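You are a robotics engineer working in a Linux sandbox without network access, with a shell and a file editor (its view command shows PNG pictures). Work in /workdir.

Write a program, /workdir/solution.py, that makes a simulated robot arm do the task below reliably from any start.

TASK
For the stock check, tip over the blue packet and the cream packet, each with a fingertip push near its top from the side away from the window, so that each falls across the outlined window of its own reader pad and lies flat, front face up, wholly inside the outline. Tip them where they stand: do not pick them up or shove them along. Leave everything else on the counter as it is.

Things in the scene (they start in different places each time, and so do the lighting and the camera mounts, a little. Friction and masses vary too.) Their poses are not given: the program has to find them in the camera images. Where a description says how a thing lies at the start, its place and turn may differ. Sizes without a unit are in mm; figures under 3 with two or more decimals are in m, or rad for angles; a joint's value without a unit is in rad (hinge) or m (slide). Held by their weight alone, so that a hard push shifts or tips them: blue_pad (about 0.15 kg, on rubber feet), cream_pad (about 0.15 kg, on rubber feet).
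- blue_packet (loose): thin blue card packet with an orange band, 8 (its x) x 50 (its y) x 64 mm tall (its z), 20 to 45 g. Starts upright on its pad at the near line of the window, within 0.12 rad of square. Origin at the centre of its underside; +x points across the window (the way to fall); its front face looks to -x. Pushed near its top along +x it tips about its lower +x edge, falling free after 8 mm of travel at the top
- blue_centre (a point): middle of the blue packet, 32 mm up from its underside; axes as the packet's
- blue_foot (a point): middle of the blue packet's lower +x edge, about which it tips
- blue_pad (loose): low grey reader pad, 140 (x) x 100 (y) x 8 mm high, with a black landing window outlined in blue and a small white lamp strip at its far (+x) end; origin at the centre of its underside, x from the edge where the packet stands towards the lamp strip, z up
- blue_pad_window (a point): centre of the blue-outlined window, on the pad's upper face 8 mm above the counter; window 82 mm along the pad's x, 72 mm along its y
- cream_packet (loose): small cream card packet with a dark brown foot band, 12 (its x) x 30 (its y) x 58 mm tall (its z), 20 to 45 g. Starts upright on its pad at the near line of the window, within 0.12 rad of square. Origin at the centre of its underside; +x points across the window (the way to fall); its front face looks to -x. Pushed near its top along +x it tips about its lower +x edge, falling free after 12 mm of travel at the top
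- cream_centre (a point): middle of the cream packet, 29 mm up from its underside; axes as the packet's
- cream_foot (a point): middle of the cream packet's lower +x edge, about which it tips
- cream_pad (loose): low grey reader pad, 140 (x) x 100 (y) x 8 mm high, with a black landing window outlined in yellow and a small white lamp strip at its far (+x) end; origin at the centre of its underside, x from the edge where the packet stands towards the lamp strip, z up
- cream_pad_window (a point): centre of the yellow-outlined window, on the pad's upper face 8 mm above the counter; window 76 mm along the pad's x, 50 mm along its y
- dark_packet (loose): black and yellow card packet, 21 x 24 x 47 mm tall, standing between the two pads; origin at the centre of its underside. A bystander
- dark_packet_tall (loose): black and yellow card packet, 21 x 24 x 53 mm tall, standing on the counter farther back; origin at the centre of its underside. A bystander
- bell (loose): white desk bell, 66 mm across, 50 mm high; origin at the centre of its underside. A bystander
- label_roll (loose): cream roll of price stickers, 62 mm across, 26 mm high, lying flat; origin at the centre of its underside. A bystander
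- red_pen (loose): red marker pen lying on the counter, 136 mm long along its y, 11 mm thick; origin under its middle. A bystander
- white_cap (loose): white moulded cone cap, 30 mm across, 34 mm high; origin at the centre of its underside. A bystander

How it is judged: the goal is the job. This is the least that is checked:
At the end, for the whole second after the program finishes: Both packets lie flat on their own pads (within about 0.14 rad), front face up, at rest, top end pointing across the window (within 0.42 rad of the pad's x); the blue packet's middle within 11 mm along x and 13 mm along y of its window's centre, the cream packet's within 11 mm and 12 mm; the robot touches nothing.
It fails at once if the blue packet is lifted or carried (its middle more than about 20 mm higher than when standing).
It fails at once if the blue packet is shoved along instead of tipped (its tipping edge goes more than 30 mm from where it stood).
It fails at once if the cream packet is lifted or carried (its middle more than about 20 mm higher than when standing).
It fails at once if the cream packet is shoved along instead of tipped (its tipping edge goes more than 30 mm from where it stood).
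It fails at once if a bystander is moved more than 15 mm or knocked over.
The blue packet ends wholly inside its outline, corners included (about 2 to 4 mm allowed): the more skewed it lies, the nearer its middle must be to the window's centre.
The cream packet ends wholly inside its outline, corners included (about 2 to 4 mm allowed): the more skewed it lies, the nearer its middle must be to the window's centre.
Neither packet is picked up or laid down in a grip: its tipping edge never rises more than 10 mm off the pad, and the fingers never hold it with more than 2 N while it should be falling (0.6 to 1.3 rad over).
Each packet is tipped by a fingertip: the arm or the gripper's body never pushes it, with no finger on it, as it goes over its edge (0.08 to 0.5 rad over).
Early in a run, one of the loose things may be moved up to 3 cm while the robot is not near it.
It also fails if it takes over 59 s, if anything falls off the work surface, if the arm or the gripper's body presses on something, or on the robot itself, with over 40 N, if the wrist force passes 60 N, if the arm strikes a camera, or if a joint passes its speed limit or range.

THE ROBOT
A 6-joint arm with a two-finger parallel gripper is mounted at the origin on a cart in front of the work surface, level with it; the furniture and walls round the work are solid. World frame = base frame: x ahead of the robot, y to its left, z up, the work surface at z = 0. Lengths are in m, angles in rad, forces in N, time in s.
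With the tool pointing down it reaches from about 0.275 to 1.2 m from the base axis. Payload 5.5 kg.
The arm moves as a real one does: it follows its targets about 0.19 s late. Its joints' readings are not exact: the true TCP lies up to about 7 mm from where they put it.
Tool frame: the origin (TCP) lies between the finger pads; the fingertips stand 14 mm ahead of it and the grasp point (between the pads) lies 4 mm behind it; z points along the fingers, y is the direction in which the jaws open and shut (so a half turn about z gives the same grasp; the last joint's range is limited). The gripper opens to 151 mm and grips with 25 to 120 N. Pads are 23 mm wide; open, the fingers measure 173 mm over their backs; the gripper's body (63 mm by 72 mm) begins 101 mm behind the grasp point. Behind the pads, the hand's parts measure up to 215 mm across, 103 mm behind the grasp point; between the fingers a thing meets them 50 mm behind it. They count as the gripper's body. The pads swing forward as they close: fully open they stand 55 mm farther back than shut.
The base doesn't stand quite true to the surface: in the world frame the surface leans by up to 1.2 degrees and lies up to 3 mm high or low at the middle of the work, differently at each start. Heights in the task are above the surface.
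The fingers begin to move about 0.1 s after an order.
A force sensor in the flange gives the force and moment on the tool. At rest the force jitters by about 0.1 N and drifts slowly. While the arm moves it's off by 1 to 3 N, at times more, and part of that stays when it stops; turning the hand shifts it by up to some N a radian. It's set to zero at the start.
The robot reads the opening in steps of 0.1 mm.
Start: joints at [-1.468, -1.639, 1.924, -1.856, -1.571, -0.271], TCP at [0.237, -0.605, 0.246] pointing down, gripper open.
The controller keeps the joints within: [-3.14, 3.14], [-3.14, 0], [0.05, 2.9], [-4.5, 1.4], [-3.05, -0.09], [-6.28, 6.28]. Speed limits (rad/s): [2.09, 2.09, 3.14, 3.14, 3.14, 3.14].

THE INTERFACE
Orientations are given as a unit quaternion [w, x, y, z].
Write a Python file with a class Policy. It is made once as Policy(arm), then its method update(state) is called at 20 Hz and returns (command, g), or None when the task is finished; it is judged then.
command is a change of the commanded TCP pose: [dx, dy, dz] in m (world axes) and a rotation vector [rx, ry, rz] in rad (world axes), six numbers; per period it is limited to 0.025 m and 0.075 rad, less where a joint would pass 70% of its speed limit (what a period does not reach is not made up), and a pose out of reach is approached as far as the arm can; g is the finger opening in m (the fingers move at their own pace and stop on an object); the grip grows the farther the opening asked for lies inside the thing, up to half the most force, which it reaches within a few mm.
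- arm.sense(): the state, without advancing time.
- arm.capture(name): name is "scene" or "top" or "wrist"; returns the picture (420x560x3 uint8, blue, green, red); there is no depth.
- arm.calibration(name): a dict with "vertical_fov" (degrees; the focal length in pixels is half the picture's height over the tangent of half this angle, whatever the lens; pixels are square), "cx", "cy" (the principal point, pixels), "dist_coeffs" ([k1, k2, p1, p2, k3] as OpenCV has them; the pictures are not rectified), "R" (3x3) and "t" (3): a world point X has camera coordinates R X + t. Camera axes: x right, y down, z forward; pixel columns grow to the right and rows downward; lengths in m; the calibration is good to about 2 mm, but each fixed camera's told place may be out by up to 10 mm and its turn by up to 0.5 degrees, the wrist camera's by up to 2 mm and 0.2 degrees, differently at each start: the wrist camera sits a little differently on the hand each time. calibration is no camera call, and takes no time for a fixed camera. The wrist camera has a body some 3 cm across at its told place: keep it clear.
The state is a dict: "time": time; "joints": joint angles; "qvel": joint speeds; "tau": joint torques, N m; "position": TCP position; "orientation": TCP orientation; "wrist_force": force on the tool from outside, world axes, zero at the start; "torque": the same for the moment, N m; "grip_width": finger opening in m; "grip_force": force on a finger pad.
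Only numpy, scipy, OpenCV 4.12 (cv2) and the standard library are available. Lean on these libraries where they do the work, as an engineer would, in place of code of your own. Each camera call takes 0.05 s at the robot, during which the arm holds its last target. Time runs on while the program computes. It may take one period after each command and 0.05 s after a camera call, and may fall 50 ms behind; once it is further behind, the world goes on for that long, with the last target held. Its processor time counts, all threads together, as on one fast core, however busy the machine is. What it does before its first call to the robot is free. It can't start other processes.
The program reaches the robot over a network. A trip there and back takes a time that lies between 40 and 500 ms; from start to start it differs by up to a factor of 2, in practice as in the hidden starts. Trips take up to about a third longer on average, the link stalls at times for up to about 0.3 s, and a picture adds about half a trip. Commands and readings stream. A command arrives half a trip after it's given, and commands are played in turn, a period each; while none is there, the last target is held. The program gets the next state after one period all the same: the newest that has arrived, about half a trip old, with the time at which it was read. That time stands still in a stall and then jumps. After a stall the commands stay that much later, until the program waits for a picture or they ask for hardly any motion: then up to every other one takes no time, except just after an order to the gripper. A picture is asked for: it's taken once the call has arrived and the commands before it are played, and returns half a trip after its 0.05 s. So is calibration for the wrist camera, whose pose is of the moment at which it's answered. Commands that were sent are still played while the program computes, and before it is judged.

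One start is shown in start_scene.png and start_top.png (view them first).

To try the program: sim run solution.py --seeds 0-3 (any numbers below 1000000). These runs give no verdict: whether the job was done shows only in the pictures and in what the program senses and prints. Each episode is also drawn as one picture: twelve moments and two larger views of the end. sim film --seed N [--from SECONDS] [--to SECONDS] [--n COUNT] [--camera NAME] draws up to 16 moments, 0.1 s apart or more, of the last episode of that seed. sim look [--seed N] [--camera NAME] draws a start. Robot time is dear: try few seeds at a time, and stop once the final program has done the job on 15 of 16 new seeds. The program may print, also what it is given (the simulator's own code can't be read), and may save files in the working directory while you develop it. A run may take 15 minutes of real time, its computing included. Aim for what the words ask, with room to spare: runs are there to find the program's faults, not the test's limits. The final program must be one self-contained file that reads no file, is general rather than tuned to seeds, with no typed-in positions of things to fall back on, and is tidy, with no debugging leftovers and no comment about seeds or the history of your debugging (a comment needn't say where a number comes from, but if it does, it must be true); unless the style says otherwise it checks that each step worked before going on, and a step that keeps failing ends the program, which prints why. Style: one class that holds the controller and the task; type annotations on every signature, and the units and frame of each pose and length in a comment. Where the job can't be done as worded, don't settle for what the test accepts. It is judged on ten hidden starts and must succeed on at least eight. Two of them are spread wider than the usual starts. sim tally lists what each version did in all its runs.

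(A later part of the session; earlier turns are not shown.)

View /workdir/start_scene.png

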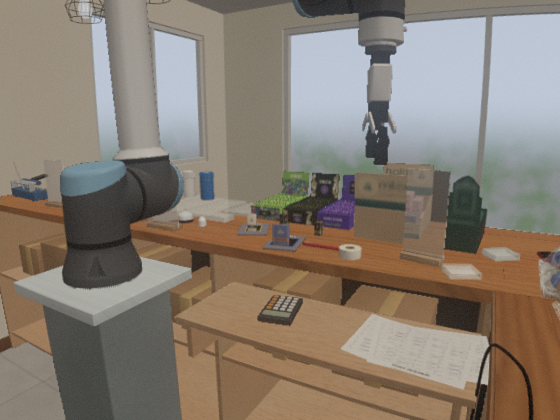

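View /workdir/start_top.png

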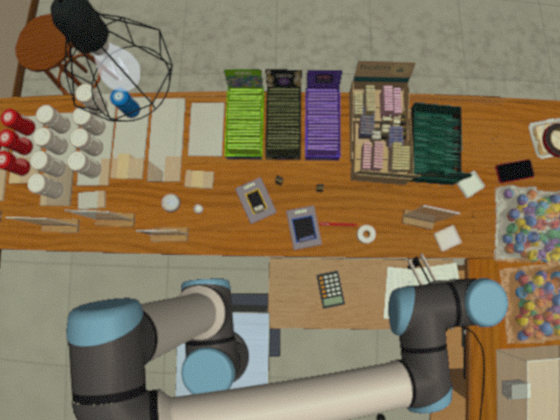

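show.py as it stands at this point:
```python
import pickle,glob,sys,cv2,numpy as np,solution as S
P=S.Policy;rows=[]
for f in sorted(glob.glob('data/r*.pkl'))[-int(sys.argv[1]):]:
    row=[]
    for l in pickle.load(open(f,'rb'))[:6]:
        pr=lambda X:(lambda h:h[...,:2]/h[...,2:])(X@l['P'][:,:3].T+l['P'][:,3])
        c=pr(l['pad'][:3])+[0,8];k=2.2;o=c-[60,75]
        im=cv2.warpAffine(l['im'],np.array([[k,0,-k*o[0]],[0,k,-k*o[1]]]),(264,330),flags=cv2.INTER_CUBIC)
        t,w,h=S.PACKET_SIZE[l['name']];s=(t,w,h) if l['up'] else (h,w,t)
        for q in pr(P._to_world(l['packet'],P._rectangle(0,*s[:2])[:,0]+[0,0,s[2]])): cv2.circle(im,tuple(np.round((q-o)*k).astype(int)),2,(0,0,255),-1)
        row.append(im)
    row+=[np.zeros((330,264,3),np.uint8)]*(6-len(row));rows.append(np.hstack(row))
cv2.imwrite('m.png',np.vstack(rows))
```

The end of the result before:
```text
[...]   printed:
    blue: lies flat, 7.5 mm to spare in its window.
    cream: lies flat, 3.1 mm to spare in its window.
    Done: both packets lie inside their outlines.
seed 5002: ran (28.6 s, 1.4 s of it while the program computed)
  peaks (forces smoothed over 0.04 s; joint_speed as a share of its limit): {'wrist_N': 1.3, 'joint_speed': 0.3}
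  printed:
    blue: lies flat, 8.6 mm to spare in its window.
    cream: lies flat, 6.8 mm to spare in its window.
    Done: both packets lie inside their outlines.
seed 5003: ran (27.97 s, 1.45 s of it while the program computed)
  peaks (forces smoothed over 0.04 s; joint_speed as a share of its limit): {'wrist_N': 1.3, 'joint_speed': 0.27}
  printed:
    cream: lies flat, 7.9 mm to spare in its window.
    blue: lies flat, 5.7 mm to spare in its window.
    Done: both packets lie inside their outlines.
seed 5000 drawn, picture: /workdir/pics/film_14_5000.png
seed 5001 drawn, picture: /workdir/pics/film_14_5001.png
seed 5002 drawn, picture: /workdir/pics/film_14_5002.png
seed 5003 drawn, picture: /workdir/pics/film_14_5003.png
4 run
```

```bash
cd /workdir; cat > ends.py <<'E'
import sys,glob,cv2,numpy as np
rows=[]
for s in sys.argv[1:]:
    im=cv2.imread(sorted(glob.glob(f'pics/film_*_{s}.png'))[-1])
    t=cv2.resize(im[675+150:675+290,600+170:600+450],None,fx=2.2,fy=2.2,interpolation=cv2.INTER_CUBIC)
    w=cv2.resize(im[675:675+230,0:600],(803,308),interpolation=cv2.INTER_CUBIC)
    r=np.hstack([w,t]);cv2.putText(r,s,(5,25),0,.9,(255,255,255),2);rows.append(r)
cv2.imwrite('m.png',np.vstack(rows))
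E
python3 ends.py 5000 5001 5002 5003
```

View /workdir/m.png

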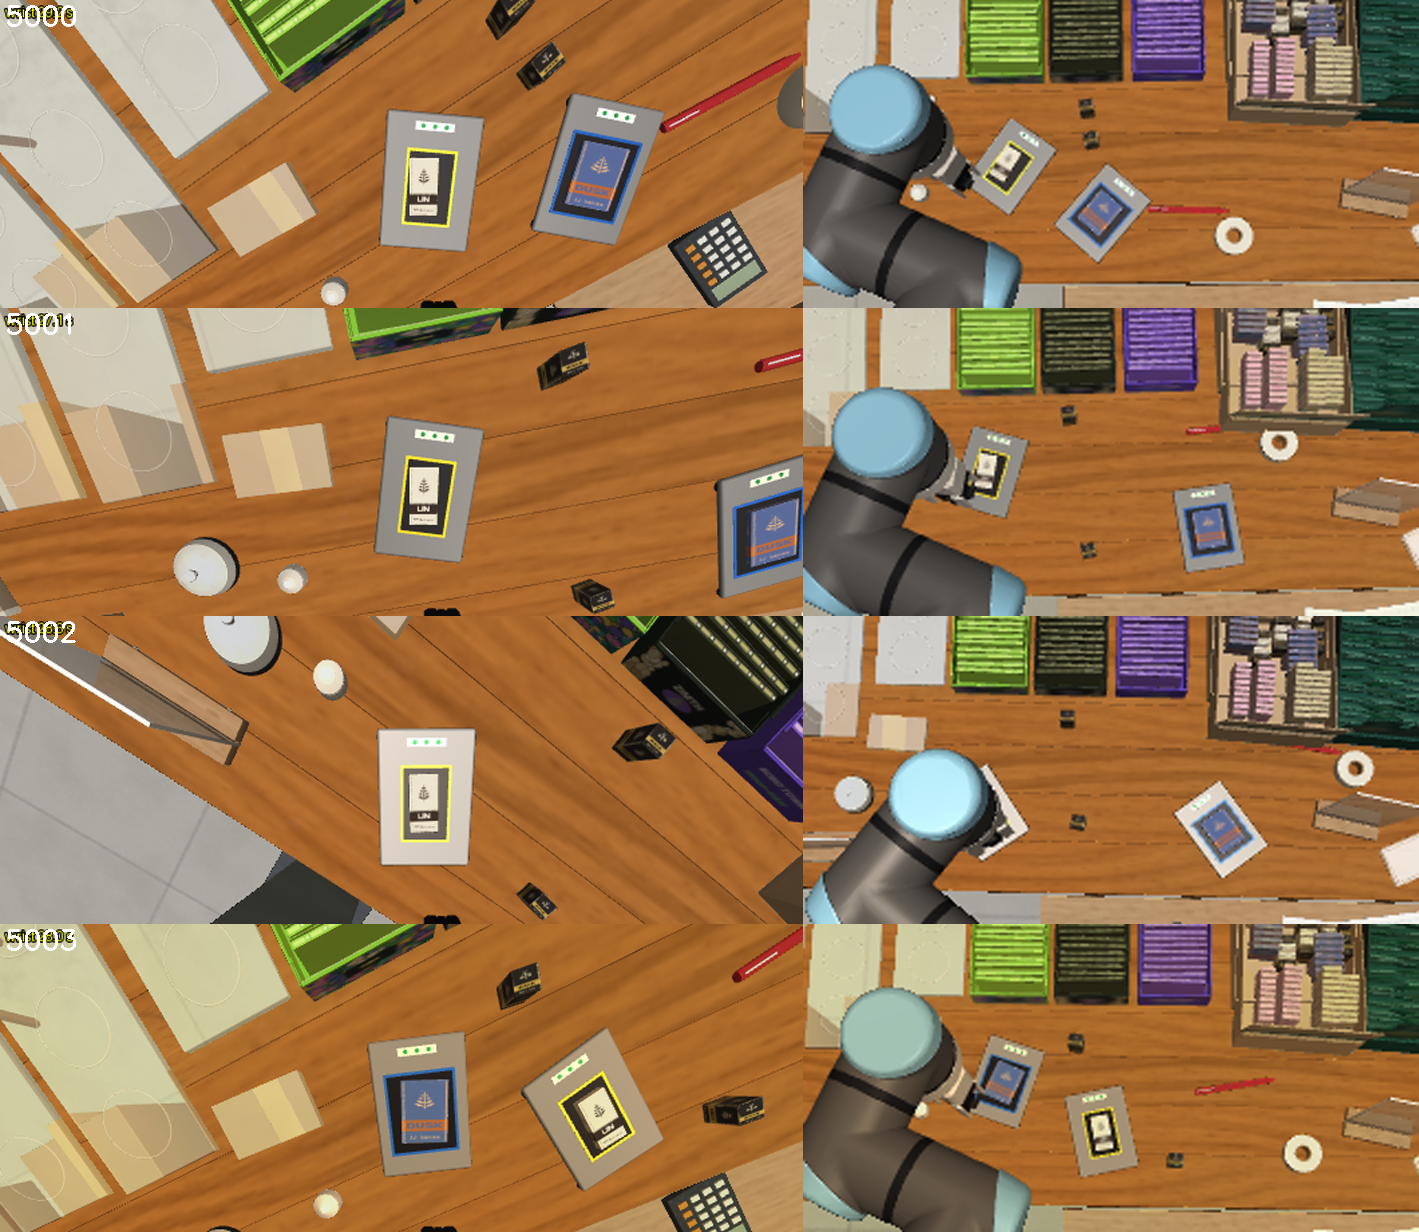

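```bash
cd /workdir; sim run solution.py --seeds 5004-5009 | grep -v drawn; python3 ends.py 5004 5005 5006 5007 5008 5009
```

View /workdir/m.png

```text
seed 5004: ran (28.67 s, 1.38 s of it while the program computed)
  peaks (forces smoothed over 0.04 s; joint_speed as a share of its limit): {'wrist_N': 1.32, 'joint_speed': 0.19}
  printed:
    blue: lies flat, 7.0 mm to spare in its window.
    cream: lies flat, 3.8 mm to spare in its window.
    Done: both packets lie inside their outlines.
seed 5005: ran (27.32 s, 1.49 s of it while the program computed)
  peaks (forces smoothed over 0.04 s; joint_speed as a share of its limit): {'wrist_N': 1.28, 'joint_speed': 0.32}
  printed:
    cream: lies flat, 6.8 mm to spare in its window.
    blue: lies flat, 5.7 mm to spare in its window.
    Done: both packets lie inside their outlines.
seed 5006: ran (27.84 s, 1.59 s of it while the program computed)
  peaks (forces smoothed over 0.04 s; joint_speed as a share of its limit): {'wrist_N': 1.31, 'joint_speed': 0.18}
  printed:
    cream: lies flat, 4.1 mm to spare in its window.
    blue: lies flat, 3.2 mm to spare in its window.
    Done: both packets lie inside their outlines.
seed 5007: ran (28.01 s, 1.44 s of it while the program computed)
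  peaks (forces smoothed over 0.04 s; joint_speed as a share of its limit): {'wrist_N': 1.34, 'joint_speed': 0.28}
  printed:
    blue: lies flat, 6.1 mm to spare in its window.
    cream: lies flat, 4.4 mm to spare in its window.
    Done: both packets lie inside their outlines.
seed 5008: ran (27.56 s, 1.37 s of it while the program computed)
  peaks (forces smoothed over 0.04 s; joint_speed as a share of its limit): {'wrist_N': 1.33, 'joint_speed': 0.31}
  printed:
    blue: lies flat, 7.2 mm to spare in its window.
    cream: lies flat, 2.9 mm to spare in its window.
    Done: both packets lie inside their outlines.
seed 5009: ran (27.29 s, 0.92 s of it while the program computed)
  peaks (forces smoothed over 0.04 s; joint_speed as a share of its limit): {'wrist_N': 1.29, 'joint_speed': 0.23}
  printed:
    blue: lies flat, 4.3 mm to spare in its window.
    cream: lies flat, 1.7 mm to spare in its window.
    Done: both packets lie inside their outlines.
6 run
```

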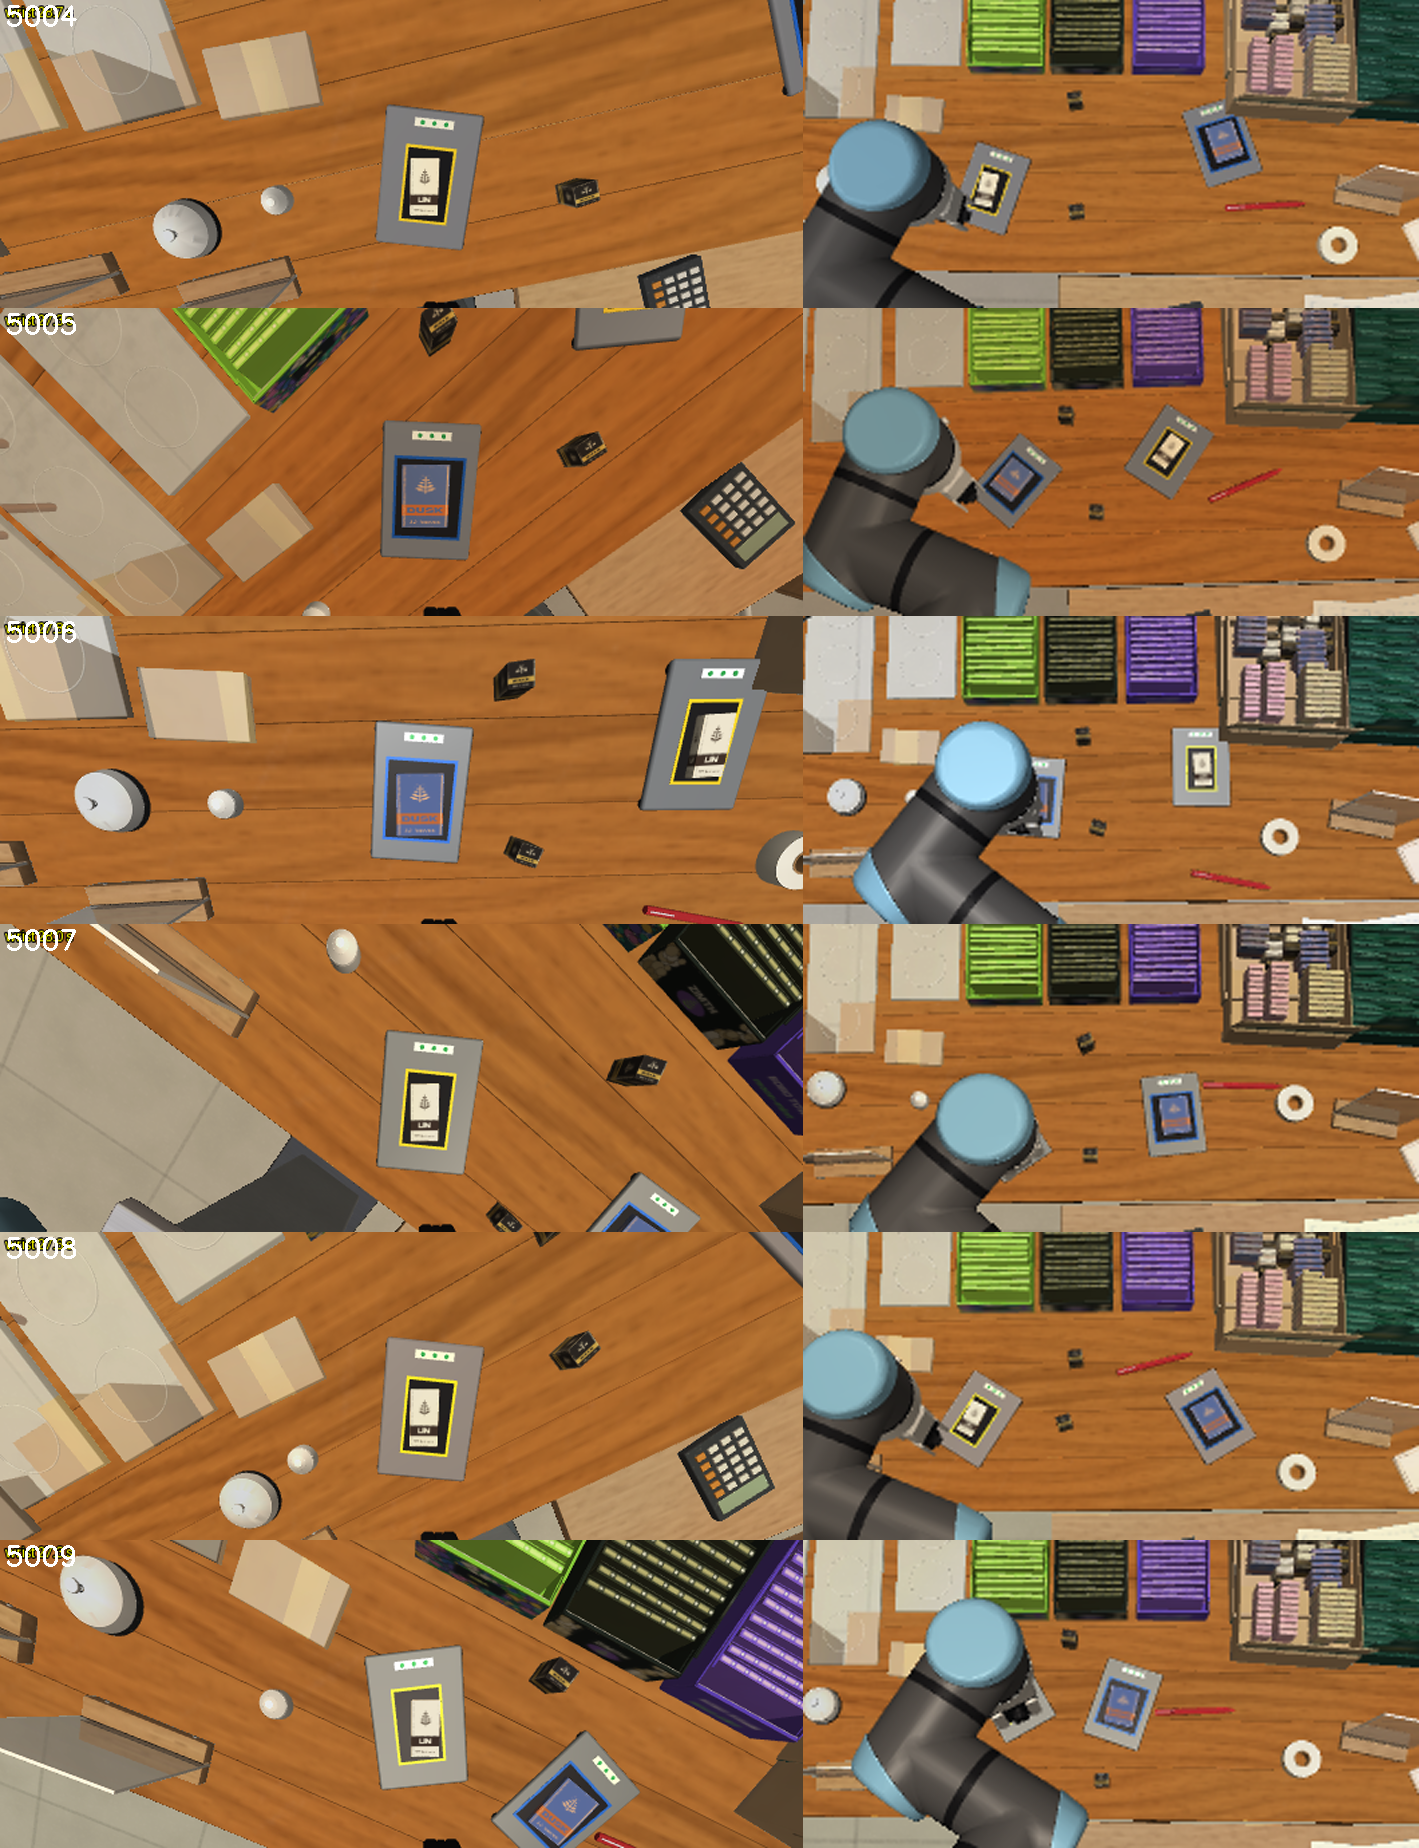

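```bash
cd /workdir; sim run solution.py --seeds 5010-5015 | grep -v drawn; python3 ends.py 5010 5011 5012 5013 5014 5015; sim tally
```

View /workdir/m.png

```text
seed 5010: ran (27.63 s, 1.43 s of it while the program computed)
  peaks (forces smoothed over 0.04 s; joint_speed as a share of its limit): {'wrist_N': 1.35, 'joint_speed': 0.24}
  printed:
    cream: lies flat, 1.1 mm to spare in its window.
    blue: lies flat, 4.7 mm to spare in its window.
    Done: both packets lie inside their outlines.
seed 5011: ran (28.67 s, 1.47 s of it while the program computed)
  peaks (forces smoothed over 0.04 s; joint_speed as a share of its limit): {'wrist_N': 1.29, 'joint_speed': 0.28}
  printed:
    cream: lies flat, 0.2 mm to spare in its window.
    blue: lies flat, 5.9 mm to spare in its window.
    Done: both packets lie inside their outlines.
seed 5012: ran (28.44 s, 1.38 s of it while the program computed)
  peaks (forces smoothed over 0.04 s; joint_speed as a share of its limit): {'wrist_N': 1.25, 'joint_speed': 0.27}
  printed:
    cream: lies flat, 5.6 mm to spare in its window.
    blue: lies flat, 4.5 mm to spare in its window.
    Done: both packets lie inside their outlines.
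seed 5013: ran (26.96 s, 1.57 s of it while the program computed)
  peaks (forces smoothed over 0.04 s; joint_speed as a share of its limit): {'wrist_N': 1.33, 'joint_speed': 0.27}
  printed:
    cream: lies flat, 6.3 mm to spare in its window.
    blue: lies flat, 4.4 mm to spare in its window.
    Done: both packets lie inside their outlines.
seed 5014: ran (28.19 s, 1.18 s of it while the program computed)
  peaks (forces smoothed over 0.04 s; joint_speed as a share of its limit): {'wrist_N': 1.31, 'joint_speed': 0.25}
  printed:
    cream: lies flat, 3.5 mm to spare in its window.
    blue: lies flat, 5.0 mm to spare in its window.
    Done: both packets lie inside their outlines.
seed 5015: ran (28.02 s, 1.49 s of it while the program computed)
  peaks (forces smoothed over 0.04 s; joint_speed as a share of its limit): {'wrist_N': 1.31, 'joint_speed': 0.3}
  printed:
    cream: lies flat, -0.1 mm to spare in its window.
    blue: lies flat, 6.2 mm to spare in its window.
    Done: both packets lie inside their outlines.
6 run
version 1, probe.py: 1 runs, on seeds 1; peak wrist force 0 N, highest fall 0 mm
version 2, probe.py: 1 runs, on seeds 1; peak wrist force 2 N, highest fall 0 mm
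version 3, dev.py: 3 runs, on seeds 0-2; peak wrist force 1 N, highest fall 0 mm
version 4, dev.py: 5 runs, on seeds 104-105,111,113,120; peak wrist force 1 N, highest fall 0 mm
version 5, solution.py as it stands: 16 runs, on seeds 5000-5015; peak wrist force 1 N, highest fall 0 mm
```

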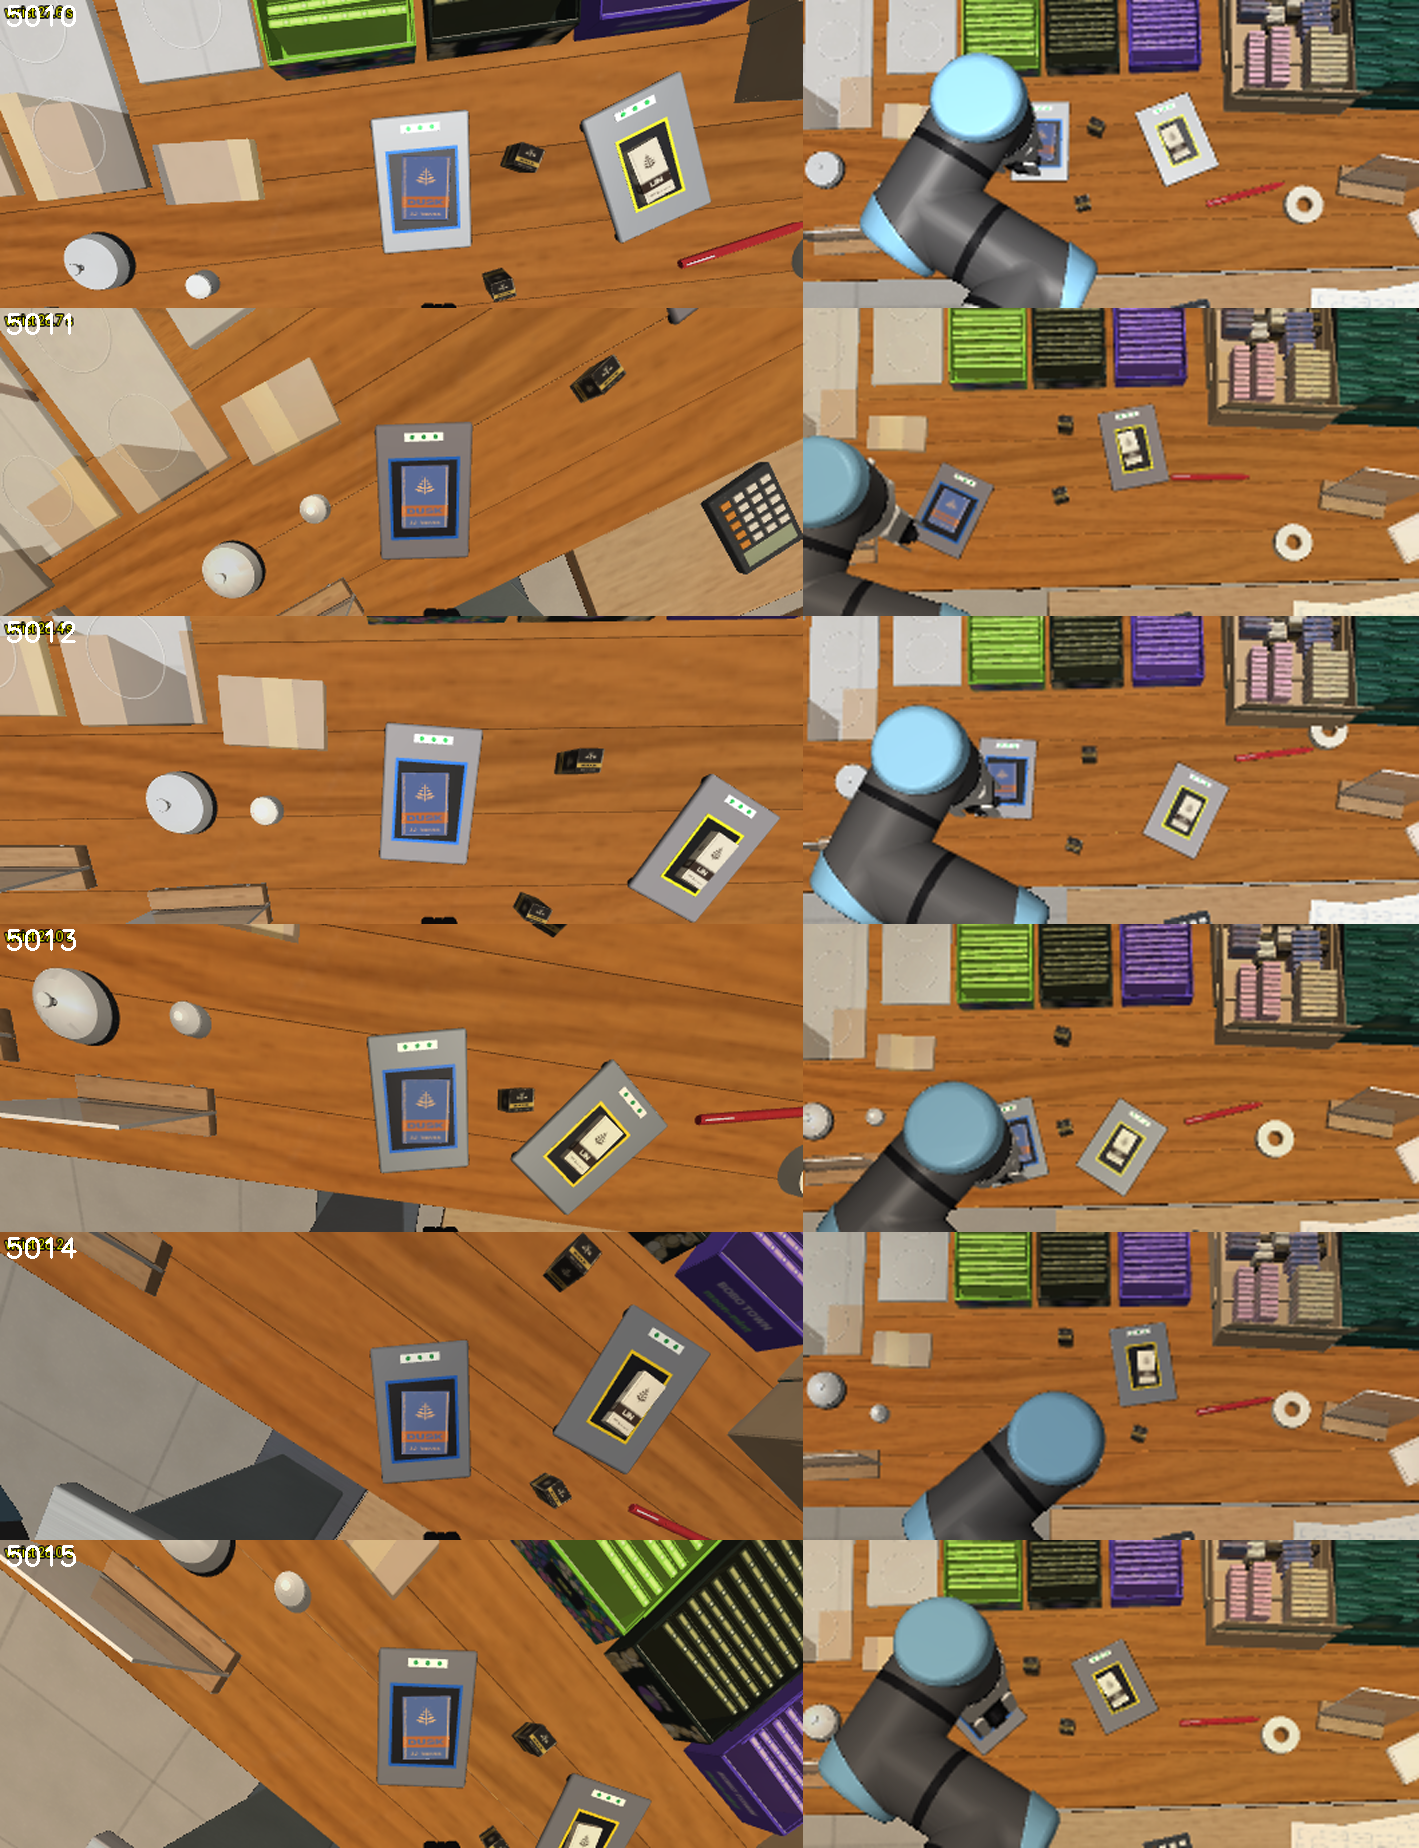

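```bash
cd /workdir; sed -i 's/round(float(r\[0\]\/s.ps),2)/round(float(r[0]))/' hooks.txt; cat solution.py hooks.txt > dev.py; sim run dev.py --seeds 5011,5015 | grep -v drawn; python3 show.py 2
```

View /workdir/m.png

```text
seed 5011: ran (28.66 s, 1.33 s of it while the program computed)
  peaks (forces smoothed over 0.04 s; joint_speed as a share of its limit): {'wrist_N': 1.28, 'joint_speed': 0.28}
  printed:
      top->wrist [-3. -4.]
      t=4.2 cream pad [ 585.  -316.     6.8] 0.16 s=154 [33, 119] standing rel=[-34.5   4.8] 0.095
      t=6.7 cream pad [ 584.3 -315.     7. ] 0.16 s=148 [32, 124] standing rel=[-34.4   4.5] 0.096
      t=13.1 cream pad [ 584.3 -315.1    7. ] 0.16 s=148 [233] lying rel=[1.  7.3] 0.089
    cream: lies flat, 0.2 mm to spare in its window.
      top->wrist [ 3. -1.]
      t=17.0 blue pad [483.2   6.5   5.3] -0.47 s=118 [24, 76] standing rel=[-34.6   1.1] -0.014
      t=19.7 blue pad [481.8   6.9   5.3] -0.46 s=123 [25, 53] standing rel=[-35.    2.2] -0.013
      t=25.9 blue pad [481.9   6.9   5.7] -0.47 s=118 [164] lying rel=[ 2.2 -0.1] -0.009
    blue: lies flat, 6.6 mm to spare in its window.
    Done: both packets lie inside their outlines.
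seed 5015: ran (27.92 s, 1.3 s of it while the program computed)
  peaks (forces smoothed over 0.04 s; joint_speed as a share of its limit): {'wrist_N': 1.31, 'joint_speed': 0.3}
  printed:
      top->wrist [ -7. -10.]
      t=4.2 cream pad [ 553.  -290.4    7.1] 0.41 s=153 [34, 102] standing rel=[-39.3   3.1] 0.156
      t=6.7 cream pad [ 552.9 -289.3    7.3] 0.41 s=146 [32, 109] standing rel=[-39.7   2.8] 0.121
      t=13.1 cream pad [ 552.7 -289.2    8. ] 0.41 s=145 [249] lying rel=[-2.7  6.8] 0.113
    cream: lies flat, 0.0 mm to spare in its window.
      top->wrist [-3. -8.]
      t=16.5 blue pad [524.9 -56.3   8.4] 0.69 s=119 [26, 52] standing rel=[-39.9  -1.5] 0.029
      t=19.3 blue pad [524.6 -55.2   8.7] 0.69 s=123 [24, 51] standing rel=[-40.   -1.7] 0.028
      t=25.3 blue pad [524.6 -55.3   8.4] 0.69 s=122 [169] lying rel=[-1.5 -1.5] 0.046
    blue: lies flat, 6.4 mm to spare in its window.
    Done: both packets lie inside their outlines.
2 run
```

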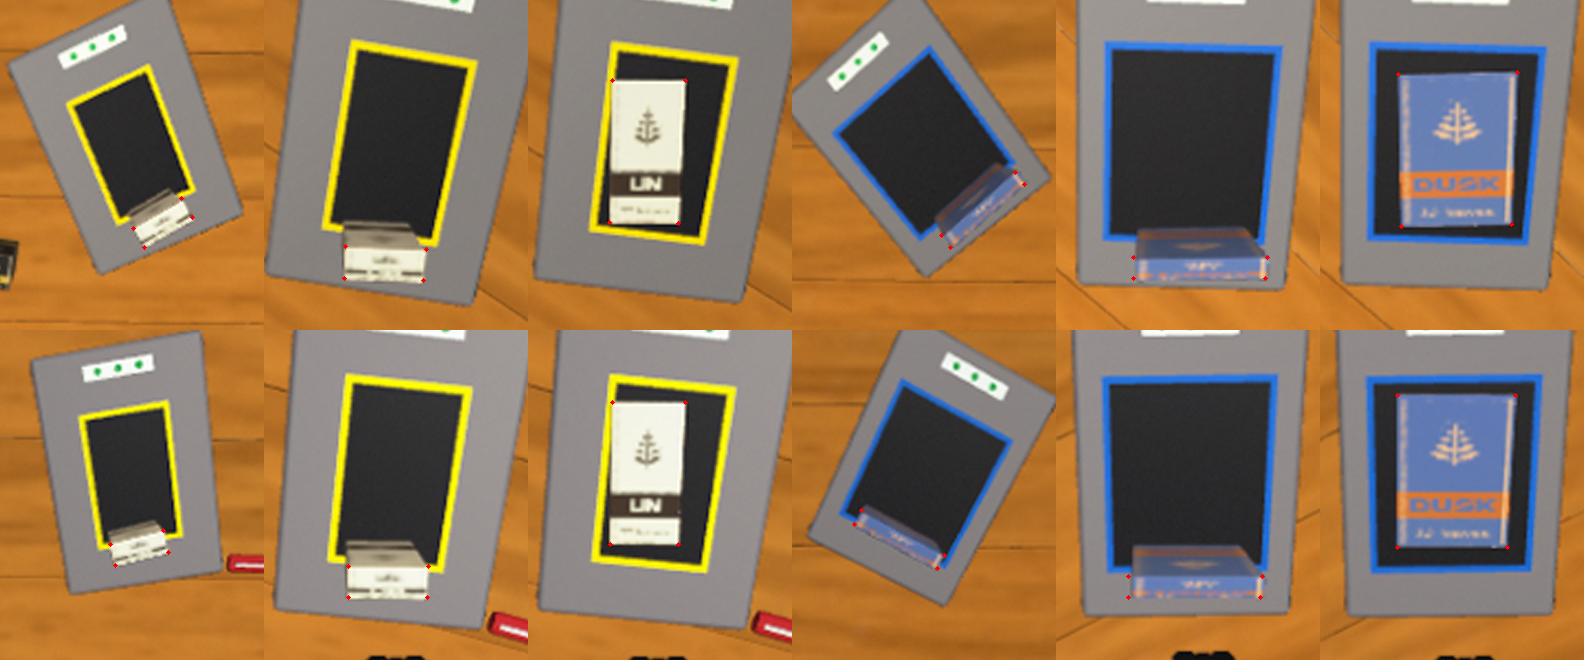

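```bash
cd /workdir; rm -rf probe.py dev.py hooks.txt coarse.py g.py rect.py prof.py off.py show.py stress.py ends.py o.txt m.png data __pycache__; ls; sim tally | tail -3
```

```text
pics
solution.py
start_scene.png
start_top.png
version 4, dev.py: 5 runs, on seeds 104-105,111,113,120; peak wrist force 1 N, highest fall 0 mm
version 5, solution.py as it stands: 16 runs, on seeds 5000-5015; peak wrist force 1 N, highest fall 0 mm
version 6, dev.py: 2 runs, on seeds 5011,5015; peak wrist force 1 N, highest fall 0 mm
```

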